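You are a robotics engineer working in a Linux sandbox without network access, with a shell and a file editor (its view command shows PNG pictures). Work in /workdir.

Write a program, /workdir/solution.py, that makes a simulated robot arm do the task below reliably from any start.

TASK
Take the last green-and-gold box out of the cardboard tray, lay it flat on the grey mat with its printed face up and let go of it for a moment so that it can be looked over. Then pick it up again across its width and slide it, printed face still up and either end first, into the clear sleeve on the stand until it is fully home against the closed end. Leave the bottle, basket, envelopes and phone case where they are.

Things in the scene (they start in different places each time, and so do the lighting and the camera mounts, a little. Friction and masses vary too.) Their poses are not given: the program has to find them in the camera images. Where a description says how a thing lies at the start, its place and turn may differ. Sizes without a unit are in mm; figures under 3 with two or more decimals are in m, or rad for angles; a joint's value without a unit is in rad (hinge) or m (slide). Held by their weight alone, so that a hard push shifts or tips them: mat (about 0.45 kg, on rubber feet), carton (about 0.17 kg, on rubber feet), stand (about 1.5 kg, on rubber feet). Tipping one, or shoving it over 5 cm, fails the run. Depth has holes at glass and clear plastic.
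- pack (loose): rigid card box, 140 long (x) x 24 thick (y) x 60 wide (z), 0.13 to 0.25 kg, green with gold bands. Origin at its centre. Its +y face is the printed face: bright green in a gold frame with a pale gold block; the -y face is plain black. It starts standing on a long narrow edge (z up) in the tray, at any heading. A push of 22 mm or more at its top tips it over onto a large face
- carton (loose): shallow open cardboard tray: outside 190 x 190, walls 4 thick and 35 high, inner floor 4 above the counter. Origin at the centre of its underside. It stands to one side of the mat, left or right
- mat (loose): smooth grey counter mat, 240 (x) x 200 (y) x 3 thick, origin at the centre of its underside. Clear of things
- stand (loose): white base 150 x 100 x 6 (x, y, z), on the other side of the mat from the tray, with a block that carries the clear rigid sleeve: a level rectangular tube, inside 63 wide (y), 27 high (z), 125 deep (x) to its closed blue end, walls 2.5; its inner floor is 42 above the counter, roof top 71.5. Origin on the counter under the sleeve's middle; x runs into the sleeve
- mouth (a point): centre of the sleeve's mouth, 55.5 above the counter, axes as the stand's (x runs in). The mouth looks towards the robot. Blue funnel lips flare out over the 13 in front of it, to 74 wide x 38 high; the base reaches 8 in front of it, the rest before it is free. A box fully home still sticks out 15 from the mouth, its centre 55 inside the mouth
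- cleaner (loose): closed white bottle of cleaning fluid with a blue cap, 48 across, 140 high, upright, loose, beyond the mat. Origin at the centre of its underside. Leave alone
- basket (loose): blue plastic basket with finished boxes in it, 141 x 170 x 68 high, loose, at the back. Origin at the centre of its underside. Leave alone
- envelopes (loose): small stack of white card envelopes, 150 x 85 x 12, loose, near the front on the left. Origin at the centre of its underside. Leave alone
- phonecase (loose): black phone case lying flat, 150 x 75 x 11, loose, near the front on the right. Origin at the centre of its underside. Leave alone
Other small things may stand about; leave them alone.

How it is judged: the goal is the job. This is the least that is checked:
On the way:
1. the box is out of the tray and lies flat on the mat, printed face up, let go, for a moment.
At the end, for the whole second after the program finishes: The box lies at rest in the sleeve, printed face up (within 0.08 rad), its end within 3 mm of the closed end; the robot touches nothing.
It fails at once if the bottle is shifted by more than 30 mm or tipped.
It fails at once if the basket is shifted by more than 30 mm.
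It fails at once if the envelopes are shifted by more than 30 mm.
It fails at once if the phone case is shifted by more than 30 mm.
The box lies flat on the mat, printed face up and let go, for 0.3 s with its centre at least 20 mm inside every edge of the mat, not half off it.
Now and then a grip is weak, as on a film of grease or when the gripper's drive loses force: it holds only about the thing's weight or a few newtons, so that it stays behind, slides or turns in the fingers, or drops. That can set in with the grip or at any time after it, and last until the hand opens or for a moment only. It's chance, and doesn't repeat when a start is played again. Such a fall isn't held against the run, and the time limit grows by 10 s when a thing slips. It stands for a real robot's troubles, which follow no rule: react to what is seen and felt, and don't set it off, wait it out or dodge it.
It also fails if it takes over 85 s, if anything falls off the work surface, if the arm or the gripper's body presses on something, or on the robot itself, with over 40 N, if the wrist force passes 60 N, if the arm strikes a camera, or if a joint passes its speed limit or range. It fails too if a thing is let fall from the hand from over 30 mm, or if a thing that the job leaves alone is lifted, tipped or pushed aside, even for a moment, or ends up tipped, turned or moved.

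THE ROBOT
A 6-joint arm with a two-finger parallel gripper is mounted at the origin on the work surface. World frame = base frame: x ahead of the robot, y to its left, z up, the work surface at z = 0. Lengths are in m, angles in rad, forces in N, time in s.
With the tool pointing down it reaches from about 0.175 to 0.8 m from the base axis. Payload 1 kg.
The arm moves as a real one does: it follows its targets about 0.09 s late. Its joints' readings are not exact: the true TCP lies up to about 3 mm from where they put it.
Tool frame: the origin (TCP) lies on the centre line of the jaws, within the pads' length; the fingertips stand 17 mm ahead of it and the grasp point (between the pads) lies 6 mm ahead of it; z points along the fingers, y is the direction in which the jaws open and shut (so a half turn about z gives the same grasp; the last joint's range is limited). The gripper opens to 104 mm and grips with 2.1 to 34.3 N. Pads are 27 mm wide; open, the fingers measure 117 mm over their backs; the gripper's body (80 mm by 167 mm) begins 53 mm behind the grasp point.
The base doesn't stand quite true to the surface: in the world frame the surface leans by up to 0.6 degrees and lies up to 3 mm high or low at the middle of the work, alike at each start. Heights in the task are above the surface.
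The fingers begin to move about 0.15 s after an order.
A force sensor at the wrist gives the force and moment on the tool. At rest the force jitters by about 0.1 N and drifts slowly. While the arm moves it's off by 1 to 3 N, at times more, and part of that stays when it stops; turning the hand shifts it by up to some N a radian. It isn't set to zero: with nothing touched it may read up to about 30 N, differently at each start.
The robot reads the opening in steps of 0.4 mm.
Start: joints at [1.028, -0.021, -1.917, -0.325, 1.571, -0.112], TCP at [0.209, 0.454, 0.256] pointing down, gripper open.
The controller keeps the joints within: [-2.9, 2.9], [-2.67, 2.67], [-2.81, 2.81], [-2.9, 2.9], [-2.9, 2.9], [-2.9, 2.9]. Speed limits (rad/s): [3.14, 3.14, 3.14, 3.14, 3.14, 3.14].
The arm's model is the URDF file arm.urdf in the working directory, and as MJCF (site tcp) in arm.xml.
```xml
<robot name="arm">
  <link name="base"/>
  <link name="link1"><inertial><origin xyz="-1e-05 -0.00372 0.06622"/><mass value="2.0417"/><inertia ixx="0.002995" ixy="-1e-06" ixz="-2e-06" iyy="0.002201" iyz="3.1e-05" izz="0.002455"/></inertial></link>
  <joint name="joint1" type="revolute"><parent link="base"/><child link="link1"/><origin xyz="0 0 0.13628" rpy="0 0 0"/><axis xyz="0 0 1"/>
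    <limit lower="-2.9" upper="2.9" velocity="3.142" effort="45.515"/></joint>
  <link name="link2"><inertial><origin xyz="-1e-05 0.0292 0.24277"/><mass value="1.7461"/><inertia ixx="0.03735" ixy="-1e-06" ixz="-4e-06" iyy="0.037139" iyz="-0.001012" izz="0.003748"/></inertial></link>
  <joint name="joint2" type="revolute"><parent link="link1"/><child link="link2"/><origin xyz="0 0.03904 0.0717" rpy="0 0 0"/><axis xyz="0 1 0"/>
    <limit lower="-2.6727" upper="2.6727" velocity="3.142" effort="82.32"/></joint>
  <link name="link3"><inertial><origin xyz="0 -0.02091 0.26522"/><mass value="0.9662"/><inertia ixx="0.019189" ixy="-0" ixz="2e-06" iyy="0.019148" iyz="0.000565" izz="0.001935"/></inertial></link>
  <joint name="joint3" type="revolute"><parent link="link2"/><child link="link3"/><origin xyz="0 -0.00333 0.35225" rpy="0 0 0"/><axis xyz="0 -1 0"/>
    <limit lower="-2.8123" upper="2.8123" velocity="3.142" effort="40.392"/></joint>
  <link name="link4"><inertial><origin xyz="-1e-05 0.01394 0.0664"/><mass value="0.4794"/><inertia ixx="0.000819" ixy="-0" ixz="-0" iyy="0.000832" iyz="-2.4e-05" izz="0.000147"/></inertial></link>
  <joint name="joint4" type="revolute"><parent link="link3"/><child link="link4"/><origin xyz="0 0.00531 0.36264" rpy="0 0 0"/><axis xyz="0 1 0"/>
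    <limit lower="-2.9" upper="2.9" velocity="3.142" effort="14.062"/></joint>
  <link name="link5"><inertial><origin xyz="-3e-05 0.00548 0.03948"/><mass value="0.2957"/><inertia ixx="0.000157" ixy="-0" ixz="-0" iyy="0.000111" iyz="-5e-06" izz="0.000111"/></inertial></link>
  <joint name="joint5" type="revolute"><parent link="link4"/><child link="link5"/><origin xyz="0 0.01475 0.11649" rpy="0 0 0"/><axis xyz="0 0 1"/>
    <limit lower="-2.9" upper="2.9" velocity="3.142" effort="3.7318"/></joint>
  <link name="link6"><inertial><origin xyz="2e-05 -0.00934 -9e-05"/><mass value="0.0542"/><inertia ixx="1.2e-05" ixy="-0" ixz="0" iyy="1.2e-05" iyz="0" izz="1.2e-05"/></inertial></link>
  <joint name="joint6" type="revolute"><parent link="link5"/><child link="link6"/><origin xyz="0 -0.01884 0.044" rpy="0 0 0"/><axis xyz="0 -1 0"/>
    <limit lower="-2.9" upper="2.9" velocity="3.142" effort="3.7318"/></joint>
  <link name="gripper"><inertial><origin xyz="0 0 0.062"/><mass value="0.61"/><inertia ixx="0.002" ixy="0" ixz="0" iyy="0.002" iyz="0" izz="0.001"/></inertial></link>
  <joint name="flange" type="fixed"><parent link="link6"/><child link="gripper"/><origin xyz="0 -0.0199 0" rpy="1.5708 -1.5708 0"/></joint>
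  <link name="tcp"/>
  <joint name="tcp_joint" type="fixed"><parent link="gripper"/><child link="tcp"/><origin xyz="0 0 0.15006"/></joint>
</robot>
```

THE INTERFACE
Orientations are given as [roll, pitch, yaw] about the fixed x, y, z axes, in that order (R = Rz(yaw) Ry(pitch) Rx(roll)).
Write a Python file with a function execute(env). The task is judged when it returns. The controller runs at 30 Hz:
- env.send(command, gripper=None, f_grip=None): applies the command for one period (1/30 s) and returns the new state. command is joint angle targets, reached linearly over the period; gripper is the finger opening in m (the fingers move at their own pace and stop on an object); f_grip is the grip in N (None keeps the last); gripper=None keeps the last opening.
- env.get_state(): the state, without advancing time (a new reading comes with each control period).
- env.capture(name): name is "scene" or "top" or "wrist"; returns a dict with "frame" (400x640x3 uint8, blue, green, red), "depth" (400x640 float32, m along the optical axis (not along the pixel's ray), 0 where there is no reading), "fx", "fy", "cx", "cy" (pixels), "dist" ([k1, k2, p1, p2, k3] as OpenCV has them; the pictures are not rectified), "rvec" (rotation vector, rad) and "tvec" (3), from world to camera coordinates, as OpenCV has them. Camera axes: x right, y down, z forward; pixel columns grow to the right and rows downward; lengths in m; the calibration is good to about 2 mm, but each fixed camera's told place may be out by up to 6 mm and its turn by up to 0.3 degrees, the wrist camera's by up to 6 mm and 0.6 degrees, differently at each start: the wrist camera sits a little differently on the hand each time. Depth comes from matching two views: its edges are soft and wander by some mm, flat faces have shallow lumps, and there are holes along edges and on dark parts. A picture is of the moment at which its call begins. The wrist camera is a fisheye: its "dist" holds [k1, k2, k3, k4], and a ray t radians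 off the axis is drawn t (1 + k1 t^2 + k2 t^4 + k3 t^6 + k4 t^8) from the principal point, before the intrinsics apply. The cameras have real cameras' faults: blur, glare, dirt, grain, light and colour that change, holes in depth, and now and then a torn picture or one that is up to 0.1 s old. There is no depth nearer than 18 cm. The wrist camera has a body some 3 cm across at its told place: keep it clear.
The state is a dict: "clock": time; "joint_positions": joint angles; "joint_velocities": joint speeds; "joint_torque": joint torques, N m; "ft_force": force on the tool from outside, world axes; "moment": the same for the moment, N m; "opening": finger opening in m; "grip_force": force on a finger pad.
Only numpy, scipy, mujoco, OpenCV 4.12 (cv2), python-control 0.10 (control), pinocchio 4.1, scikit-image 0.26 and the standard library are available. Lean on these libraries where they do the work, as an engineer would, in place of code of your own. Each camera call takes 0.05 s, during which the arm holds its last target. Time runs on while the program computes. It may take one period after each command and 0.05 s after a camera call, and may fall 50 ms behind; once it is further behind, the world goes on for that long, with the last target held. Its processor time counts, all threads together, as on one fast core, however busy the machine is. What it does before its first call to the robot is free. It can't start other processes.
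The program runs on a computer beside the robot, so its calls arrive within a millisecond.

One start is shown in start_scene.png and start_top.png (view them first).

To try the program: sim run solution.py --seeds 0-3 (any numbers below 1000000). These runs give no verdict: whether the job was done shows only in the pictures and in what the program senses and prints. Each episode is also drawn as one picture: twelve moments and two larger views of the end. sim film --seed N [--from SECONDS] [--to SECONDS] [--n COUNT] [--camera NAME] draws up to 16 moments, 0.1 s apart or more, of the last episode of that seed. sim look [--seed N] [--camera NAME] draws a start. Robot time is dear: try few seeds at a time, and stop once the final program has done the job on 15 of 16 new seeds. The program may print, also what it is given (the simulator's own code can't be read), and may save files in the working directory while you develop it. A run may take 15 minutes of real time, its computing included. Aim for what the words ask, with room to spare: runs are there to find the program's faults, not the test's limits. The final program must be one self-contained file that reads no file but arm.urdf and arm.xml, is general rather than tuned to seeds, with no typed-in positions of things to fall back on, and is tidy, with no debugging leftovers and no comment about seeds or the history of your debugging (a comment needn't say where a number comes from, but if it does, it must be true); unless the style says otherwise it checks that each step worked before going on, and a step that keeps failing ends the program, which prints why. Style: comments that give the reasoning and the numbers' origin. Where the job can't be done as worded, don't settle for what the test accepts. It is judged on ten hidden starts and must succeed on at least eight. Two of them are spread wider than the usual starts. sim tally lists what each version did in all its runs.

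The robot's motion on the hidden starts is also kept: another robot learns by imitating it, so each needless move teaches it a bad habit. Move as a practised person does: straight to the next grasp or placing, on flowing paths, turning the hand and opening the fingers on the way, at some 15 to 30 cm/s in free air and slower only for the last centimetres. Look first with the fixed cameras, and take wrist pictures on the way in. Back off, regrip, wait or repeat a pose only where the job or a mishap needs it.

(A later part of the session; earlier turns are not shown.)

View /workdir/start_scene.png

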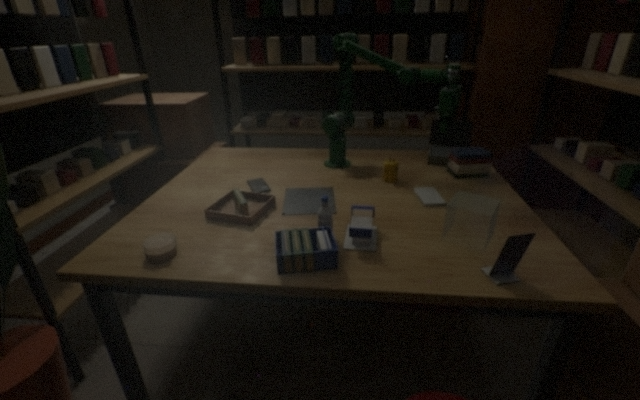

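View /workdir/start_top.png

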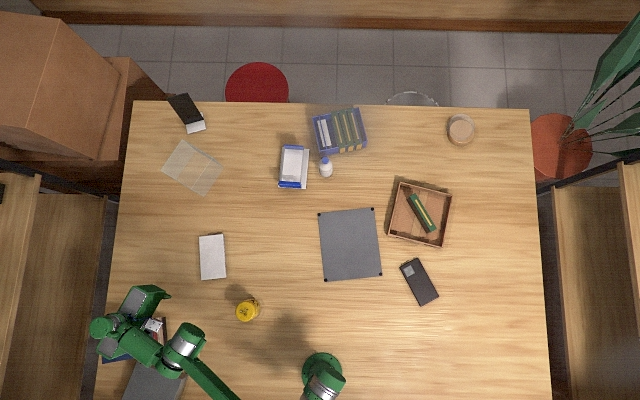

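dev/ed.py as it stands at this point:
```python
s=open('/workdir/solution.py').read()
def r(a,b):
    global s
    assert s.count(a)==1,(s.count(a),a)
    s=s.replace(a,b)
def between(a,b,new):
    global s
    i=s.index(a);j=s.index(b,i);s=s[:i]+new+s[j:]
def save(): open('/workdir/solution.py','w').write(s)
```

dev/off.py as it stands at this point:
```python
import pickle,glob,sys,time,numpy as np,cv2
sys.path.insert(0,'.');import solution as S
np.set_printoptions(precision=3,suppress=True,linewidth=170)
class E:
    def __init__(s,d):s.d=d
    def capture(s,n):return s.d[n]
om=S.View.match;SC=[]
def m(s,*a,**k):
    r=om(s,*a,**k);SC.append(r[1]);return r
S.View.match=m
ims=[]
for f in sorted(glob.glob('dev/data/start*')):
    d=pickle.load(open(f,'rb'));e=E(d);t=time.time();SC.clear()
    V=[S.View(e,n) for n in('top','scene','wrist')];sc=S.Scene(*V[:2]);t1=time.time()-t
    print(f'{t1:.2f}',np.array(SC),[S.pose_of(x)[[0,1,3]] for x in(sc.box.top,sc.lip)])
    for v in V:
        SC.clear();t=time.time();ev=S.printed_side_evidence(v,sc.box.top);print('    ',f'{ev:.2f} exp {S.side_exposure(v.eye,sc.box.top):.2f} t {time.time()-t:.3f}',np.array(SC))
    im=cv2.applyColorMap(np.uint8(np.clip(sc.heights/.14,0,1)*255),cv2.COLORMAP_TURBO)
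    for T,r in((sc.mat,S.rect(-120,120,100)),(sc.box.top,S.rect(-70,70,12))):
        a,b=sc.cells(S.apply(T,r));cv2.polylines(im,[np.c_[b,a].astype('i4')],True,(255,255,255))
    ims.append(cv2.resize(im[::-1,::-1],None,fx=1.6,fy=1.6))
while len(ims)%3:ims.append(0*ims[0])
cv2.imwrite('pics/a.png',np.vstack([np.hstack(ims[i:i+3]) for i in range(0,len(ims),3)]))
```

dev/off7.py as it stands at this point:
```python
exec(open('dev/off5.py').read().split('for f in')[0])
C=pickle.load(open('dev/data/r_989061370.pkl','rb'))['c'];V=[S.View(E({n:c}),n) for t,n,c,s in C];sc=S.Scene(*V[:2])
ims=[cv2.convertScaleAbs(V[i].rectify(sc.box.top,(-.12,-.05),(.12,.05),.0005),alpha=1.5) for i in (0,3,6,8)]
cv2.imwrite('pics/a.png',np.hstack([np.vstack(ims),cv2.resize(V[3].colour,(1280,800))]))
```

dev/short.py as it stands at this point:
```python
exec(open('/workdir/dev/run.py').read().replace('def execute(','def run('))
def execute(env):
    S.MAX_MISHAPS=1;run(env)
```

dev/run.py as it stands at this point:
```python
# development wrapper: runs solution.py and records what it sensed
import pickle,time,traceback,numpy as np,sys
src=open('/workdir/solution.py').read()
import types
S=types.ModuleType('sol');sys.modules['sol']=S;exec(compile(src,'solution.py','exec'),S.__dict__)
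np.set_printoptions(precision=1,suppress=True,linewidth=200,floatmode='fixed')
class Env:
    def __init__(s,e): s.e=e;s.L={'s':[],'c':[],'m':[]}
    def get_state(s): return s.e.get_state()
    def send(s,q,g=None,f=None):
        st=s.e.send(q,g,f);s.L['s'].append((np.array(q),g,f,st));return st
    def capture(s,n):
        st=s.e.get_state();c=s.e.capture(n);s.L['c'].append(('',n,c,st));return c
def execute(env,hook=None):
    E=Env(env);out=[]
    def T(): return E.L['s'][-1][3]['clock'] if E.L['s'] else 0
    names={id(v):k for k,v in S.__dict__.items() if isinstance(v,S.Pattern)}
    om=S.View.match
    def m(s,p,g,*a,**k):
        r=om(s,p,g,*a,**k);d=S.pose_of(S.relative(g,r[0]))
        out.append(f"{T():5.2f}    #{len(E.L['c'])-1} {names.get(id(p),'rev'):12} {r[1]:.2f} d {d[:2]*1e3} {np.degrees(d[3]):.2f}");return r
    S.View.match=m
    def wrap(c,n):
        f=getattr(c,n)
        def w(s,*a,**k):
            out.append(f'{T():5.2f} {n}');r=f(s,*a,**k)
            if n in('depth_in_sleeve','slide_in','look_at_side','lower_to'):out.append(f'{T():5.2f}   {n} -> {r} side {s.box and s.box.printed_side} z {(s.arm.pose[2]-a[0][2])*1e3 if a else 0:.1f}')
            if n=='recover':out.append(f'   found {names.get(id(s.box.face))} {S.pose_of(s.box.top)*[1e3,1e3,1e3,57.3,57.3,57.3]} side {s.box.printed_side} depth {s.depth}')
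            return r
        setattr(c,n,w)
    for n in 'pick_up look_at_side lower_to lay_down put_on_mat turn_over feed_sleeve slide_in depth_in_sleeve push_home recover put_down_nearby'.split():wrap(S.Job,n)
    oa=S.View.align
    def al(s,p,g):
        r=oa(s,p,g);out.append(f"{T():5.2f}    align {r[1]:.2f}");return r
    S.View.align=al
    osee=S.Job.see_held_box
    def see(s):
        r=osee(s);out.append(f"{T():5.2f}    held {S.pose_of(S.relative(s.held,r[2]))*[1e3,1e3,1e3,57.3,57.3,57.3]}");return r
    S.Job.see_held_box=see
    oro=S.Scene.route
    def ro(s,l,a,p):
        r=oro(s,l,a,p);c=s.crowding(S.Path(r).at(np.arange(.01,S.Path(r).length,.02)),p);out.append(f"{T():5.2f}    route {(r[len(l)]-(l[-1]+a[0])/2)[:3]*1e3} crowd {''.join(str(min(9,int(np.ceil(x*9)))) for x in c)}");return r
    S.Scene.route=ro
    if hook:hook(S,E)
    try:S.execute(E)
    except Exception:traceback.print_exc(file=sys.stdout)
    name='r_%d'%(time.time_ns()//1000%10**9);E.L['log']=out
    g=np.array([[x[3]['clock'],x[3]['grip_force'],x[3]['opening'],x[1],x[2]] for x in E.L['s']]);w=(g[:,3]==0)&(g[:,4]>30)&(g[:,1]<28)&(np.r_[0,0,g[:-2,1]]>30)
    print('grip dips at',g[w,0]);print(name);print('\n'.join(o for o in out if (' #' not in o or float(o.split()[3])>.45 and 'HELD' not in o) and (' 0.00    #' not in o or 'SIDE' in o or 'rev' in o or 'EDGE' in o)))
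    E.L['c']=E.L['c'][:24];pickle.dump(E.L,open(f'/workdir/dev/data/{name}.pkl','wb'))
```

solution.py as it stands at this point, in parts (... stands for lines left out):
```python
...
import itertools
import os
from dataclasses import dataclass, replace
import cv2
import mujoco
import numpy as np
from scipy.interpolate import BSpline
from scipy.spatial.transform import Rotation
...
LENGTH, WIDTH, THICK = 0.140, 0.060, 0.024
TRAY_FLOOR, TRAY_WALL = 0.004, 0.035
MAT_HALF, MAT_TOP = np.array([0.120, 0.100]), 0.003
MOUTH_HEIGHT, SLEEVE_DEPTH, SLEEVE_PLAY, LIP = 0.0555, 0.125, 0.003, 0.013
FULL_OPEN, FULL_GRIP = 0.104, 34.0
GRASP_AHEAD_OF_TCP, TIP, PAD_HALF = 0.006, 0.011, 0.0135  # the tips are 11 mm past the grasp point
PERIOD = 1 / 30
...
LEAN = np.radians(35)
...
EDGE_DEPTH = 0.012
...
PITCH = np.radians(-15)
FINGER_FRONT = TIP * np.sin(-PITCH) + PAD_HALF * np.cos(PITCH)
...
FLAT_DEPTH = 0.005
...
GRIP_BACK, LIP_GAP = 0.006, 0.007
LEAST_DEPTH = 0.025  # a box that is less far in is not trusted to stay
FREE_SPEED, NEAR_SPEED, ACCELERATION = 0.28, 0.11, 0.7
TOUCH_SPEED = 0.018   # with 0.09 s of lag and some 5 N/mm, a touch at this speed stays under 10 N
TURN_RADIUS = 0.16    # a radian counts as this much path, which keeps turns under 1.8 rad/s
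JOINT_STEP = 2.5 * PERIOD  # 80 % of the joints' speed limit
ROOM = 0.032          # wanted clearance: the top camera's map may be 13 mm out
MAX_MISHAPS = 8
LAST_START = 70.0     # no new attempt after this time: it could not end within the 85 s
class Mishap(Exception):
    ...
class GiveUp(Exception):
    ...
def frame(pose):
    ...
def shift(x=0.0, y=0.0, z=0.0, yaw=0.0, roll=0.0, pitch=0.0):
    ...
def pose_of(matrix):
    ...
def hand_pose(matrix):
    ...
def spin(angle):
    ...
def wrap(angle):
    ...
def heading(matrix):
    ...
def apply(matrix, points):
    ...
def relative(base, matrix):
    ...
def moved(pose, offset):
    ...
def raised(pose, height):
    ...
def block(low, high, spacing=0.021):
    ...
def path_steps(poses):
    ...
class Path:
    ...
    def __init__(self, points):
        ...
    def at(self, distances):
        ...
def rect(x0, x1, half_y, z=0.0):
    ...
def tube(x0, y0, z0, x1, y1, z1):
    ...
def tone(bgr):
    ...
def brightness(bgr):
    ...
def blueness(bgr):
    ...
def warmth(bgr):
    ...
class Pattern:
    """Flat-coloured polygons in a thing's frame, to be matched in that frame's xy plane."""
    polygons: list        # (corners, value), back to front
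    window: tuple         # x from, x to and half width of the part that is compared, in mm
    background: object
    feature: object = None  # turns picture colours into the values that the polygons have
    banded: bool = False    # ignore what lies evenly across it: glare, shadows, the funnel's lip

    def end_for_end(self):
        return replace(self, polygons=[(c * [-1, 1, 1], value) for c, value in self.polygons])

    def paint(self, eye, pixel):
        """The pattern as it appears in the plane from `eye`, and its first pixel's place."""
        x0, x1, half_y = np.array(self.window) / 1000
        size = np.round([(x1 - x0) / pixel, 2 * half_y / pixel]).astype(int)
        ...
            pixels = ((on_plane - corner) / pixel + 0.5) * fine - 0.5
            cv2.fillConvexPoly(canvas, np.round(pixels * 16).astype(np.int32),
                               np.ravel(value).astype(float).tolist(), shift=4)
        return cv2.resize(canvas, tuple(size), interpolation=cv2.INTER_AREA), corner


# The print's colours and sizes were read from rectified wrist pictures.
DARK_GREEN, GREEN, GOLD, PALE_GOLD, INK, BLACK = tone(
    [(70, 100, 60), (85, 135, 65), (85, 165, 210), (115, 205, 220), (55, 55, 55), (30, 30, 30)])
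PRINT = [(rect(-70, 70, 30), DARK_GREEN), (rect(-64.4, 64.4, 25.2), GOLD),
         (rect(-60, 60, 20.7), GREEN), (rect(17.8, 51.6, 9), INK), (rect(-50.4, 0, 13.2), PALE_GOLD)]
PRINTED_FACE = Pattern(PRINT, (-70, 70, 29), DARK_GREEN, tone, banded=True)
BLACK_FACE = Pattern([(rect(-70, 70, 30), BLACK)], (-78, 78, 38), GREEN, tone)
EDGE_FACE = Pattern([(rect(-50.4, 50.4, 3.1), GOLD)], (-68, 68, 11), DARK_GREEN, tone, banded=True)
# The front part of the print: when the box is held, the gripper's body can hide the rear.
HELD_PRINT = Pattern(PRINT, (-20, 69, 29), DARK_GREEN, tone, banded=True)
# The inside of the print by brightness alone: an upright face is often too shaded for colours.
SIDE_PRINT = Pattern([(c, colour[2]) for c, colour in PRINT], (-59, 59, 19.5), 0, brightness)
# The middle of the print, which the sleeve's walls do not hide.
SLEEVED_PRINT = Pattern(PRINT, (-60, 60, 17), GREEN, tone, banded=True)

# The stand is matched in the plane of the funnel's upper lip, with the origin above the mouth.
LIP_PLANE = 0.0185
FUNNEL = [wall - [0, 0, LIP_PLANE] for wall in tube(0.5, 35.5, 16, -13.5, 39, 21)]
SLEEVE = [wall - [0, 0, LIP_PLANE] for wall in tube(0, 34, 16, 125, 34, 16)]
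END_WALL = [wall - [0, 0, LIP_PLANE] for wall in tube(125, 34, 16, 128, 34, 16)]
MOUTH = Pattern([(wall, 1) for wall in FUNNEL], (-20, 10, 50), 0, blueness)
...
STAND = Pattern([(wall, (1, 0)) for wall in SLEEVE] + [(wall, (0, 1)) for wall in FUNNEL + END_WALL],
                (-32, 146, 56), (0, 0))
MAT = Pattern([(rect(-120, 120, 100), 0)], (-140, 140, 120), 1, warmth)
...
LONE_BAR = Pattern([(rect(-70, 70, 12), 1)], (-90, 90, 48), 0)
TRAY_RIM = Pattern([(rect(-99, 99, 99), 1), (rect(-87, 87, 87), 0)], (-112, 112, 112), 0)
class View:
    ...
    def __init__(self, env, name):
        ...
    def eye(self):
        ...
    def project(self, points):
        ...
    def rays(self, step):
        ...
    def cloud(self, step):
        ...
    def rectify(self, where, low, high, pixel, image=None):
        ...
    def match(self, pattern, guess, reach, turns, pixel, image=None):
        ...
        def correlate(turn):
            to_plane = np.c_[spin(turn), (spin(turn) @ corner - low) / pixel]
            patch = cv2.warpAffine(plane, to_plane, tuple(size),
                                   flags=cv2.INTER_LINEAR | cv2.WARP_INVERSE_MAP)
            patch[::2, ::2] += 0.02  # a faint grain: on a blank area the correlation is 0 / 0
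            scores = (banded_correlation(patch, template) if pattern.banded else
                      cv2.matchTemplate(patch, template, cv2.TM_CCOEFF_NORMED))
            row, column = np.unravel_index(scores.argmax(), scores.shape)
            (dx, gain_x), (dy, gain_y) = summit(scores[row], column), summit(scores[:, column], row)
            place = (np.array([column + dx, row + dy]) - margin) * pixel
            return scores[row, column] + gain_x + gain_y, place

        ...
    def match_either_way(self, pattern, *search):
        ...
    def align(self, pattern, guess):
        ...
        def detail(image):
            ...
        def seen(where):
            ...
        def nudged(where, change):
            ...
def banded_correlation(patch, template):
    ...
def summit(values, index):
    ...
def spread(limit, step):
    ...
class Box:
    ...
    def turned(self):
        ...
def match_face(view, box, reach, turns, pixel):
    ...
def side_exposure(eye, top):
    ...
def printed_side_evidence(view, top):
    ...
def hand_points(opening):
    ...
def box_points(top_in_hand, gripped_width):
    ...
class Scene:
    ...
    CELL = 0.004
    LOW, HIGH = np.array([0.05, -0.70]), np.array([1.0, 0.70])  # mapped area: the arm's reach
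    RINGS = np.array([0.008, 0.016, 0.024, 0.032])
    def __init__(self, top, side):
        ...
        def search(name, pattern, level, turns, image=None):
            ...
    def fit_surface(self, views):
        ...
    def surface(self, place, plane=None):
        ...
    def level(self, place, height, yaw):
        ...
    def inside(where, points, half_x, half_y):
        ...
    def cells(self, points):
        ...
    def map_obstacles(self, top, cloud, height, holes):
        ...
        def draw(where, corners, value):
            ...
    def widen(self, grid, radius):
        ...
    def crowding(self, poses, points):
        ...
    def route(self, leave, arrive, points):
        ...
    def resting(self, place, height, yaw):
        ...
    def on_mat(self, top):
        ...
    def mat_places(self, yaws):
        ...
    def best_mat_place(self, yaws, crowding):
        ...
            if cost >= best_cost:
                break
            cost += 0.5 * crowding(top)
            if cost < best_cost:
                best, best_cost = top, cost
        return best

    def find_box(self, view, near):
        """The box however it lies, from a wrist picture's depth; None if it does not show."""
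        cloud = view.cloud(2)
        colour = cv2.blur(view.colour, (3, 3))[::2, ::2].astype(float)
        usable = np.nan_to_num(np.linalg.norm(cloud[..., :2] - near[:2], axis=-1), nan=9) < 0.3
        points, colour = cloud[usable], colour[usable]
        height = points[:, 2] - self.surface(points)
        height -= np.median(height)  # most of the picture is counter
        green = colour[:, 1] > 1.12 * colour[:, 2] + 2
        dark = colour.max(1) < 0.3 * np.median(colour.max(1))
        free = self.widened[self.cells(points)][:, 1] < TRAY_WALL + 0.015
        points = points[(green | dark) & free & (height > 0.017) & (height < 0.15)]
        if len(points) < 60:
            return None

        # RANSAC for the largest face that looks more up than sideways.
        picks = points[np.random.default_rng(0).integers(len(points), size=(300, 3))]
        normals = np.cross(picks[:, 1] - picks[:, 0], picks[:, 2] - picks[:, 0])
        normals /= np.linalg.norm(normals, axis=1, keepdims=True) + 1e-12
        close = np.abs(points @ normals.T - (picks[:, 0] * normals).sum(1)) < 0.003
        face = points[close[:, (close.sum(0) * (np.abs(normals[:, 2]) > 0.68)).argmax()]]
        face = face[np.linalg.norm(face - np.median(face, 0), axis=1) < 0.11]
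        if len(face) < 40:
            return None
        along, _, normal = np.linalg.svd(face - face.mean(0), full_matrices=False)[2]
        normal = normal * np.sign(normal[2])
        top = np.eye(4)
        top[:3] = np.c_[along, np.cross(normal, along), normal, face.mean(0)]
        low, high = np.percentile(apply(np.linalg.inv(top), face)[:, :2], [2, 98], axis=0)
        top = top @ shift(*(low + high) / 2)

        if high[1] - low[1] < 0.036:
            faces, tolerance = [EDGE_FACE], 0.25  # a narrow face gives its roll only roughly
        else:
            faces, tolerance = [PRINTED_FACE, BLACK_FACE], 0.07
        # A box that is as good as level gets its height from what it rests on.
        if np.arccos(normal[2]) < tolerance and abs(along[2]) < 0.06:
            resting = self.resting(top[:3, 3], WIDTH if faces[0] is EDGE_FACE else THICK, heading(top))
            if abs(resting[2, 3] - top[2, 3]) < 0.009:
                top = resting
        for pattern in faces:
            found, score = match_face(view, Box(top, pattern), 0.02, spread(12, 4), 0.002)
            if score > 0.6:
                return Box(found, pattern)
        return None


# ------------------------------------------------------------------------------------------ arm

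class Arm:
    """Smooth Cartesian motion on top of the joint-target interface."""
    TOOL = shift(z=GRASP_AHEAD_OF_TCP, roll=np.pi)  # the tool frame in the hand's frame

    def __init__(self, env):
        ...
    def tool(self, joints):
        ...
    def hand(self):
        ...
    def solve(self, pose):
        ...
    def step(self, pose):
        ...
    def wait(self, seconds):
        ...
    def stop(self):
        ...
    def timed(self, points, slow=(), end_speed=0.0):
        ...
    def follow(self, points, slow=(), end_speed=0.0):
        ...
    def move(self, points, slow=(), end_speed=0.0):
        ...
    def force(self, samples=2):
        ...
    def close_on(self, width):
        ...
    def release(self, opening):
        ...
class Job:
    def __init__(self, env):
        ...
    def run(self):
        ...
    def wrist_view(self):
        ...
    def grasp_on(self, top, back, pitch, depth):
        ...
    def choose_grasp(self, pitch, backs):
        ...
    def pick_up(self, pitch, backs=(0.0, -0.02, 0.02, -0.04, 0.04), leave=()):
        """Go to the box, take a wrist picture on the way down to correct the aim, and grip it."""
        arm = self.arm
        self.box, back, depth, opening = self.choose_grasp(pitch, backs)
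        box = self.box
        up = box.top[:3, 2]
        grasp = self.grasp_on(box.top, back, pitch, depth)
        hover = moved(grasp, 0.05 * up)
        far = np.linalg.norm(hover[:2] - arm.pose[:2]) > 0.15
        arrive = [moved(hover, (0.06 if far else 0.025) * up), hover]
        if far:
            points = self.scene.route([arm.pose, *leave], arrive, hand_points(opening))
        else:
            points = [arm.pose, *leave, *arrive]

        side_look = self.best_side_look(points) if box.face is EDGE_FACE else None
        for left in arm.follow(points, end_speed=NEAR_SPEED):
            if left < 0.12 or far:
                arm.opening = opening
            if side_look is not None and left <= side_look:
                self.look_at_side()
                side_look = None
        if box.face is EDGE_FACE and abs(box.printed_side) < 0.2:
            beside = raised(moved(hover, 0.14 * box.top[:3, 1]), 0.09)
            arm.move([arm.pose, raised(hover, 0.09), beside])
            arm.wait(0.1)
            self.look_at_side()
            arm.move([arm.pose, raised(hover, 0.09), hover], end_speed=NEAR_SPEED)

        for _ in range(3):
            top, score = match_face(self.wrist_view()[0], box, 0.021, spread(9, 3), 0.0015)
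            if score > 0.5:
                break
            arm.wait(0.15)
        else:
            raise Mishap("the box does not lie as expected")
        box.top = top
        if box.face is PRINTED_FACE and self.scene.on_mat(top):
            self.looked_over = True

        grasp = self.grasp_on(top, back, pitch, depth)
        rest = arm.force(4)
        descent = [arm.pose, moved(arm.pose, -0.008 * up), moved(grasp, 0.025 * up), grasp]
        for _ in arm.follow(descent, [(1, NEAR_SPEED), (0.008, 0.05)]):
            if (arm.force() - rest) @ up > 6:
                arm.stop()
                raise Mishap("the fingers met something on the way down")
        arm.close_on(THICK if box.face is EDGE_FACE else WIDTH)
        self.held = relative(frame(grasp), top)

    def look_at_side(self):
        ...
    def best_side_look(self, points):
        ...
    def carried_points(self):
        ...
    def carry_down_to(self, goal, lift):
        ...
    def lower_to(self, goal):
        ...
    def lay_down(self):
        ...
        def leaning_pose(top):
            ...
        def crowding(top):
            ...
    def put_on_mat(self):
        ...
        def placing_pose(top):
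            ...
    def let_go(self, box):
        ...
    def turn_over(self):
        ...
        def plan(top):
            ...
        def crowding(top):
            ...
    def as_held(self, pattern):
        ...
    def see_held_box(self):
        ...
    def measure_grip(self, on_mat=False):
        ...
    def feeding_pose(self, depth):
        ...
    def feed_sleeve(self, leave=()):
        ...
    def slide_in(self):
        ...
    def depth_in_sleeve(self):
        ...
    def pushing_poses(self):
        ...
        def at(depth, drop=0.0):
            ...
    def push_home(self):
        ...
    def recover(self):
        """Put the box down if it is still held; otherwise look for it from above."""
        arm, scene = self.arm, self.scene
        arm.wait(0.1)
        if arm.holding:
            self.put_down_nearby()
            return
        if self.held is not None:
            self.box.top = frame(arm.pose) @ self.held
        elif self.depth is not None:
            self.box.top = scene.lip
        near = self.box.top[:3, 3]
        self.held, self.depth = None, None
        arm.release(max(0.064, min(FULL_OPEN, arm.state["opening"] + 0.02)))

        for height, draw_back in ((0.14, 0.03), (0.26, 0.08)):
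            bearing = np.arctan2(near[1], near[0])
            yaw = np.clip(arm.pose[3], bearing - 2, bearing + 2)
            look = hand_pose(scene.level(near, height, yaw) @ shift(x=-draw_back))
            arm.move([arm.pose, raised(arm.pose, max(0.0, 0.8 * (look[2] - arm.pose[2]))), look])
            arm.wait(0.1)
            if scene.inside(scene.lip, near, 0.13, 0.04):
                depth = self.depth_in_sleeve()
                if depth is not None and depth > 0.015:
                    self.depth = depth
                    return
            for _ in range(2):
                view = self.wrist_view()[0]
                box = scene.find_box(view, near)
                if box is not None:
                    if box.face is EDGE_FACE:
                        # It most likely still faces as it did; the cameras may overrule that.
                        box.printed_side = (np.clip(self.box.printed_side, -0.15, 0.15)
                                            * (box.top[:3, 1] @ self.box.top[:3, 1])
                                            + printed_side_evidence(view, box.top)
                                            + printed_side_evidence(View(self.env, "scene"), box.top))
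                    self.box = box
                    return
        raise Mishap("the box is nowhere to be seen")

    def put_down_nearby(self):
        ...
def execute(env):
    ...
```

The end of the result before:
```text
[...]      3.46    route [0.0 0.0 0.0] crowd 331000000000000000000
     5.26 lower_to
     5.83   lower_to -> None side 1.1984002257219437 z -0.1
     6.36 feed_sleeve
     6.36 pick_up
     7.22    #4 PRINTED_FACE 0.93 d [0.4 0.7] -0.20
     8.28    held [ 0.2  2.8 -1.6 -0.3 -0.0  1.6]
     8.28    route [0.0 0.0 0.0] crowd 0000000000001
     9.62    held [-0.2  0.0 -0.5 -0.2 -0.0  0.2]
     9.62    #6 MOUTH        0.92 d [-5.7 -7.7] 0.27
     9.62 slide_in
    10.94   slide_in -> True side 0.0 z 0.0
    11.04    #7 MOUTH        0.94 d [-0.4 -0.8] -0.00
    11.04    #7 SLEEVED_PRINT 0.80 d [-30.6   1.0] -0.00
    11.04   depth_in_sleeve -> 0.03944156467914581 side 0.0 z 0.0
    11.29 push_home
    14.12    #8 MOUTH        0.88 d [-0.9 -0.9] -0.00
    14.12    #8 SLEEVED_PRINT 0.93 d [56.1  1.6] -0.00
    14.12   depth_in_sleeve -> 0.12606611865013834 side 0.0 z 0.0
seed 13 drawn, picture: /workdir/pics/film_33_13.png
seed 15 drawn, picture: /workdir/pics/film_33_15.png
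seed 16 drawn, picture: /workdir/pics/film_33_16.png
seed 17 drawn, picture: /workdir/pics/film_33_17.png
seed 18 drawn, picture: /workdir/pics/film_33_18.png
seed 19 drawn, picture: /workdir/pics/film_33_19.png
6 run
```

```bash
cd /workdir; cat > dev/off9.py <<'E'
exec(open('dev/off5.py').read().split('for f in')[0])
C=pickle.load(open('dev/data/r_112375351.pkl','rb'))['c'];V=[S.View(E({n:c}),n) for t,n,c,s in C];sc=S.Scene(*V[:2]);row=[]
for v in V[:5]:
    top=sc.box.top
    if v.fisheye:top=v.match(S.EDGE_FACE,top,.03,[-4,0,4],.003)[0]
    e=S.side_exposure(v.eye,top);side=np.sign(e);print(e,S.printed_side_evidence(v,top))
    F=top@S.shift(z=-.03)@S.shift(y=side*.012,roll=-side*np.pi/2)
    im=v.rectify(F,(-.096,-.06),(.096,.06),.0005)[:240,:384];im=cv2.convertScaleAbs(im,alpha=90/im.mean());cv2.rectangle(im,(52,60),(332,180),(255,255,255));row.append(im)
dz=cv2.applyColorMap(np.clip(V[9].depth/.4*255,0,255).astype('u1'),cv2.COLORMAP_TURBO)
cv2.imwrite('pics/a.png',np.vstack([np.hstack(row),np.hstack([V[1].colour*2,V[3].colour,V[4].colour]),np.hstack([V[6].colour,V[9].colour,dz])]))
E
python dev/off9.py
```

View /workdir/pics/a.png

```text
0.22536954705803797 0.0
0.21497813102667426 0.007543208568150052
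0.9124062713048575 0.15661161422729508
0.6936274411429518 0.166668109893799
0.4140146643474181 0.38543003082275407
```

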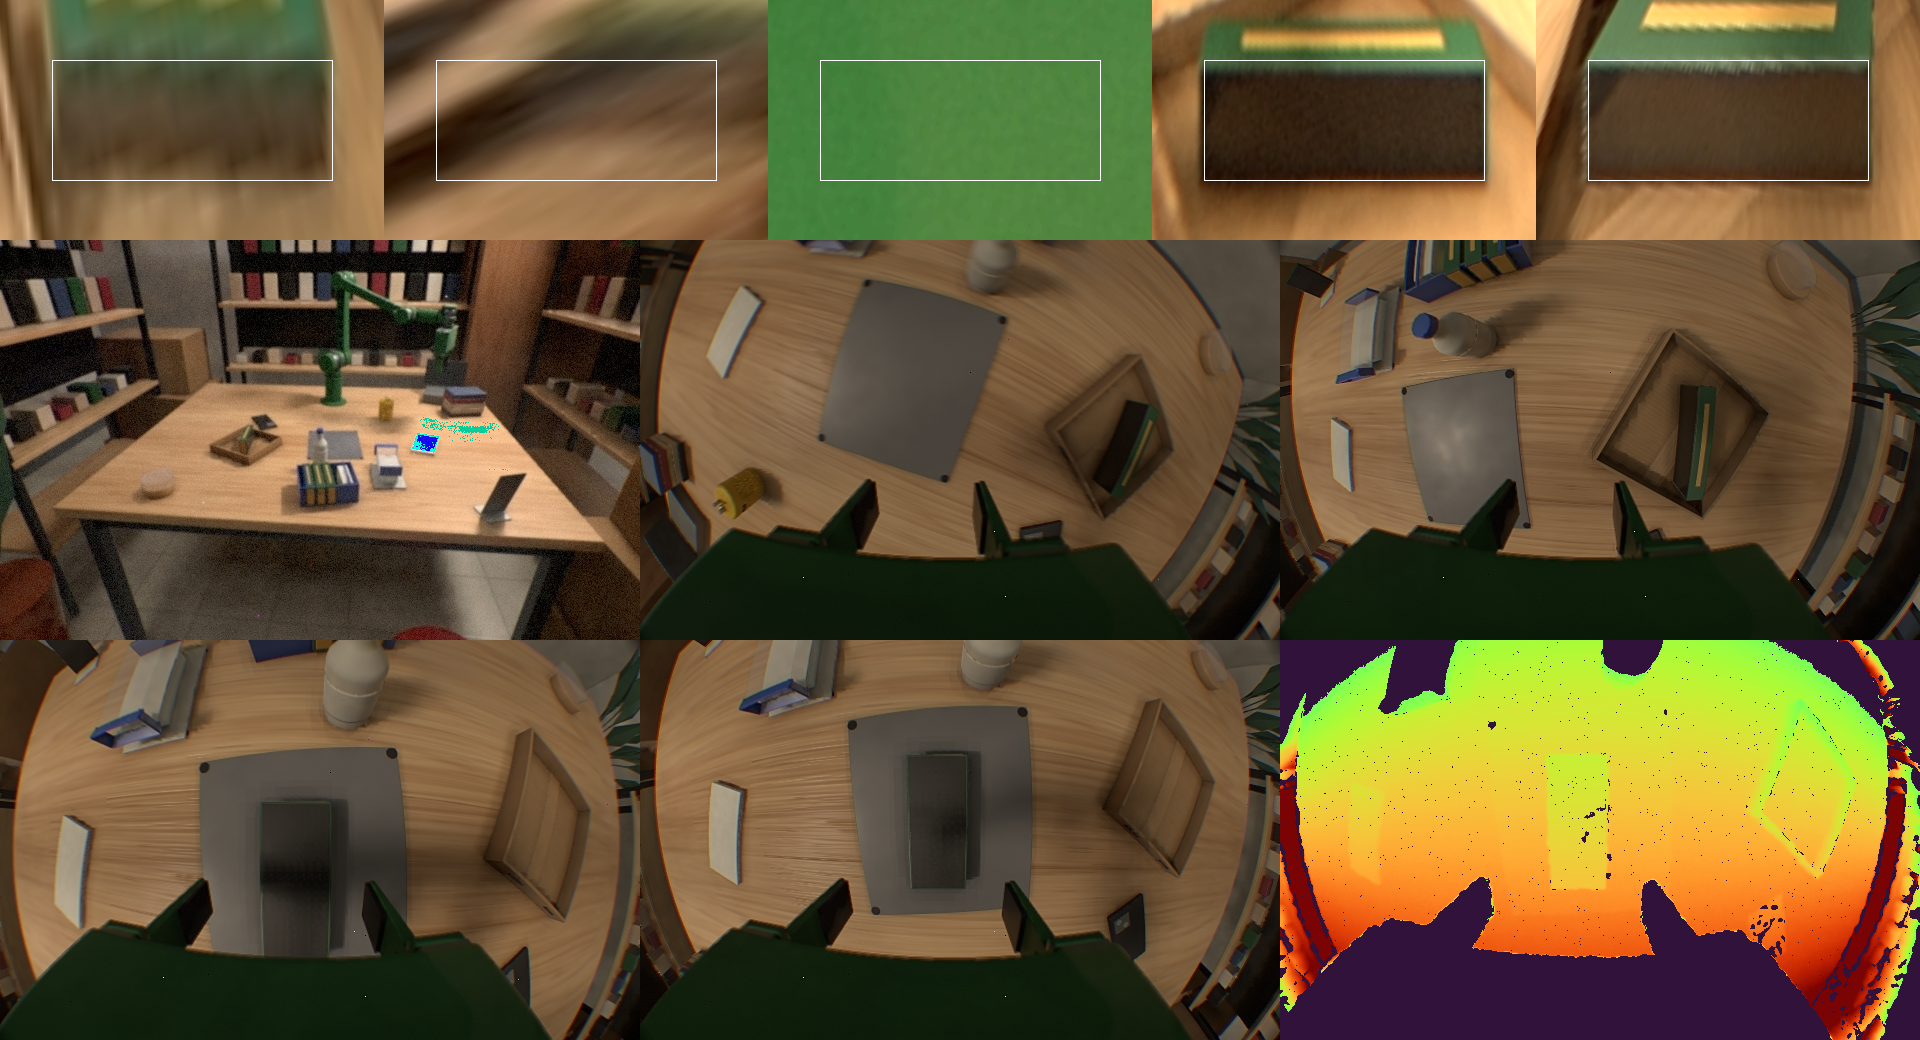

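```bash
cd /workdir; python - <<'E'
import sys;sys.path.insert(0,'dev');from ed import *
r("""
    def end_for_end(self):""","""    grain: float = 0.02     # added to the picture, so that fainter contrasts do not correlate

    def end_for_end(self):""")
r("patch[::2, ::2] += 0.02  # a faint grain: on a blank area the correlation is 0 / 0","patch[::2, ::2] += pattern.grain")
r("(-59, 59, 19.5), 0, brightness)","(-59, 59, 19.5), 0, brightness,\n                     grain=0.12)")
between("BLACK_FACE = Pattern","EDGE_FACE = ","BLACK_FACE = None  # glossy and blank: it is found by depth alone\n")
r("""INK, BLACK = tone(
    [(70, 100, 60), (85, 135, 65), (85, 165, 210), (115, 205, 220), (55, 55, 55), (30, 30, 30)])""","""INK = tone(
    [(70, 100, 60), (85, 135, 65), (85, 165, 210), (115, 205, 220), (55, 55, 55)])""")
between("    def find_box(","        # RANSAC",'''    def find_box(self, view, near):
        """The box however it lies, from a wrist picture's depth; None if it does not show."""
        cloud = view.cloud(2)
        usable = (np.linalg.norm(cloud[..., :2] - near[:2], axis=-1) < 0.35) & (cloud[..., 0] > 0.15)
        points, colour = cloud[usable], cv2.blur(view.colour, (3, 3))[::2, ::2][usable]
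        if len(points) < 1000:
            return None
        height = points[:, 2] - self.surface(points)
        height -= np.median(height)  # most of the picture is counter
        # The box is higher than the phone case and the envelopes, not brown like the tray, and
        # not where the map has something else.
        chosen = ((height > 0.017) & (height < 0.15) & (warmth(colour) < np.median(warmth(colour)) - 0.2)
                  & (self.widened[self.cells(points)][:, 1] < TRAY_WALL + 0.015))
        points = points[chosen]
        if len(points) < 60:
            return None

''')
between("        if high[1] - low[1] < 0.036:","# ------------------------------------------------------------------------------------------ arm",'''        length, width = high - low
        on_edge = width < 0.036

        # A box that is as good as level gets its height from what it rests on.  A narrow face
        # gives its roll only roughly.
        if np.arccos(normal[2]) < (0.25 if on_edge else 0.07) and abs(along[2]) < 0.06:
            resting = self.resting(top[:3, 3], WIDTH if on_edge else THICK, heading(top))
            if abs(resting[2, 3] - top[2, 3]) < 0.009:
                top = resting
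        box = Box(top, EDGE_FACE if on_edge else PRINTED_FACE)
        box.top, score = match_face(view, box, 0.02, spread(12, 4), 0.002)
        if score > 0.5:
            return box
        middle = view.rectify(top, (-0.05, -0.02), (0.05, 0.02), 0.004).astype(float)
        green = (middle[..., 1] > 1.25 * middle[..., 2] + 3).mean()
        if abs(length - LENGTH) < 0.025 and abs(width - WIDTH) < 0.015 and green < 0.15:
            return Box(top, BLACK_FACE)
        return None


''')
between("        for _ in range(3):\n            top, score = match_face(self.wrist","        rest = arm.force(4)","""        if box.face is not BLACK_FACE:
            self.refine_box()
        grasp = self.grasp_on(box.top, back, pitch, depth)
""")
r("self.held = relative(frame(grasp), top)\n","""self.held = relative(frame(grasp), box.top)

    def refine_box(self):
        \"\"\"Check that the expected face is up, and where exactly.\"\"\"
        for _ in range(3):
            top, score = match_face(self.wrist_view()[0], self.box, 0.021, spread(9, 3), 0.0015)
            if score > 0.5:
                self.box.top = top
                self.looked_over |= self.box.face is PRINTED_FACE and self.scene.on_mat(top)
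                return
            self.arm.wait(0.1)
        raise Mishap("the box does not lie as expected")
""")
r('''        raise Mishap("the box is nowhere to be seen")''','''        raise GiveUp("the box is nowhere to be seen")''')
r("((0.14, 0.03), (0.26, 0.08))","((0.14, 0.03), (0.24, 0.07), (0.24, -0.07))")
save()
E
python dev/off9.py; python dev/off.py | grep exp
cat > dev/flip.py <<'E'
exec(open('/workdir/dev/run.py').read().replace('def execute(','def run('))
def hook(S,E):
    o=S.printed_side_evidence;S.printed_side_evidence=lambda v,t:-o(v,t)
def execute(env): run(env,hook)
E
sim run dev/flip.py --seeds 0,17,5 | grep -v "0.00 [lp]\|depth_in_sleeve$\|align\|  #"
```

```text
0.22536954705803797 0.0
0.21497813102667426 0.0045750288520169415
0.9124062713048575 0.0
0.6936274411429518 -0.26769287109374984
0.4140146643474181 -0.280275888442993
     0.22 exp -0.26 t 0.003 [0.128 0.117]
     0.87 exp 0.70 t 0.003 [0.798 0.148]
     -0.00 exp -0.07 t 0.004 [0.064 0.437]
     -0.00 exp -0.03 t 0.003 [0.078 0.287]
     1.00 exp 0.70 t 0.002 [ 0.892 -0.02 ]
     0.97 exp 0.39 t 0.002 [0.917 0.068]
     0.00 exp 0.09 t 0.003 [0.671 0.388]
     0.80 exp -0.66 t 0.002 [0.134 0.27 ]
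     1.00 exp 0.85 t 0.002 [0.933 0.018]
     -0.00 exp -0.05 t 0.003 [-0.023  0.363]
     -0.80 exp 0.81 t 0.003 [0.113 0.232]
     -0.28 exp 0.27 t 0.003 [ 0.377 -0.048]
     0.00 exp 0.03 t 0.003 [0.353 0.135]
     0.96 exp 0.71 t 0.003 [ 0.821 -0.004]
     0.78 exp 0.50 t 0.003 [0.599 0.774]
     -0.00 exp -0.07 t 0.003 [-0.259  0.516]
     -0.75 exp -0.41 t 0.003 [0.287 0.767]
     -0.80 exp 0.70 t 0.003 [0.203 0.11 ]
     0.00 exp 0.02 t 0.003 [0.35  0.098]
     -0.80 exp 0.48 t 0.002 [0.203 0.105]
     0.00 exp 0.63 t 0.002 [0.466 0.113]
     0.00 exp 0.16 t 0.003 [0.773 0.202]
     0.80 exp -0.90 t 0.002 [0.035 0.095]
     0.86 exp 0.56 t 0.002 [0.794 0.261]
seed 0: ran (32.14 s, 0.21 s of it while the program computed)
  peaks (forces smoothed over 0.04 s; joint_speed as a share of its limit): {'wrist_N': 11.84, 'joint_speed': 0.78}
  printed:
    9.8 s: the box does not lie as expected
    12.7 s: the box slipped out of the fingers
    The box is home in the sleeve.
    grip dips at [12.5 12.5]
    r_214802350
     0.00    route [0.0 0.0 0.0] crowd 0000000000000000000000000000000000000001300000
     4.91    route [-199.3  -17.3    0.0] crowd 13100000000000000000000000000
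     7.28 lower_to
     7.94   lower_to -> None side 0.8 z -1.4
     8.47 feed_sleeve
     8.47 pick_up
     9.79 recover
       found None [ 579.2   99.0   30.8 -173.7    0.0    0.0] side 0.0 depth None
    10.72 turn_over
    10.72 pick_up
    12.34    route [0.0 0.0 0.0] crowd 000000000000000000
    12.68 recover
       found None [ 578.7   97.3   30.8 -173.2    0.0    0.0] side 0.0 depth None
    13.84 turn_over
    13.84 pick_up
    15.46    route [0.0 0.0 0.0] crowd 000000000000000000
    17.19 lower_to
    17.59   lower_to -> None side -0.0 z 4.3
    21.39 lower_to
    21.76   lower_to -> None side 0.0 z 3.8
    22.29 feed_sleeve
    22.29 pick_up
    24.21    held [ 0.9 -2.0 -2.1  0.3 -0.0  0.4]
    24.21    route [-33.5 -21.8   0.0] crowd 300000000000000
    25.69    held [-0.1 -0.0  0.2 -0.0  0.0  0.4]
    25.69 slide_in
    26.91   slide_in -> True side 0.0 z 0.0
    27.01   depth_in_sleeve -> 0.037985968355089425 side 0.0 z 0.0
    27.26 push_home
    30.23   depth_in_sleeve -> 0.12529912963509557 side 0.0 z 0.0
seed 17: ran (28.42 s, 0.22 s of it while the program computed)
  peaks (forces smoothed over 0.04 s; joint_speed as a share of its limit): {'wrist_N': 16.06, 'joint_speed': 0.73}
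  printed:
    9.0 s: the box does not lie as expected
    The box is home in the sleeve.
    grip dips at []
    r_204879957
     0.00    route [0.0 0.0 0.0] crowd 0000000000000000000000000000000000000000000
     2.63 look_at_side
     2.63   look_at_side -> None side 0.6028134150948212 z 0.0
     4.77    route [0.0 0.0 0.0] crowd 3300000000000000000000
     6.60 lower_to
     7.13   lower_to -> None side 0.6028134150948212 z 0.4
     7.67 feed_sleeve
     7.67 pick_up
     8.98 recover
       found None [ 469.0   38.5   24.8 -177.2    0.0    0.0] side 0.0 depth None
     9.92 turn_over
     9.92 pick_up
    11.53    route [0.0 0.0 0.0] crowd 0000000000000000000000
    13.43 lower_to
    13.83   lower_to -> None side -0.0 z 2.4
    17.23 lower_to
    18.03   lower_to -> None side 0.0 z 6.4
    18.57 feed_sleeve
    18.57 pick_up
    20.48    held [ 1.3  0.8  6.2 -0.4  0.0 -1.3]
    20.48    route [0.0 0.0 0.0] crowd 00000000000000000
    22.10    held [ 0.2 -0.0  0.6  0.0 -0.0 -0.1]
    22.10 slide_in
    23.62   slide_in -> True side 0.0 z 0.0
    23.72   depth_in_sleeve -> 0.04025199076533319 side 0.0 z 0.0
    23.97 push_home
    26.50   depth_in_sleeve -> 0.1258493921607733 side 0.0 z 0.0
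seed 5: ran (27.47 s, 0.19 s of it while the program computed)
  peaks (forces smoothed over 0.04 s; joint_speed as a share of its limit): {'wrist_N': 11.06, 'joint_speed': 0.75}
  printed:
    8.1 s: the box does not lie as expected
    The box is home in the sleeve.
    grip dips at []
    r_204508180
     0.00    route [0.0 0.0 0.0] crowd 00000000000000000000000000000
     3.69    route [-57.8  55.3   0.0] crowd 96100000000000000000000
     5.62 lower_to
     6.26   lower_to -> None side 0.7512914466857912 z -1.2
     6.79 feed_sleeve
     6.79 pick_up
     8.11 recover
       found None [444.7 -40.8  29.6 169.6   0.0   0.0] side 0.0 depth None
     9.04 turn_over
     9.04 pick_up
    10.66    route [0.0 0.0 0.0] crowd 0000000000000000000000
    12.56 lower_to
    13.26   lower_to -> None side -0.0 z -3.1
    16.66 lower_to
    17.36   lower_to -> None side 0.0 z -2.8
    17.89 feed_sleeve
    17.89 pick_up
    19.81    held [-0.2 -1.6 -4.7 -0.4 -0.0  0.8]
    19.81    route [0.0 0.0 0.0] crowd 0000000000000000
    21.36    held [-0.1 -0.0 -0.2  0.0 -0.0  0.2]
    21.36 slide_in
    22.84   slide_in -> True side 0.0 z 0.0
    22.94   depth_in_sleeve -> 0.0442278814017773 side 0.0 z 0.0
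    23.19 push_home
    25.56   depth_in_sleeve -> 0.12587228216230867 side 0.0 z 0.0
seed 0 drawn, picture: /workdir/pics/film_36_0.png
seed 5 drawn, picture: /workdir/pics/film_36_5.png
seed 17 drawn, picture: /workdir/pics/film_36_17.png
3 run
```

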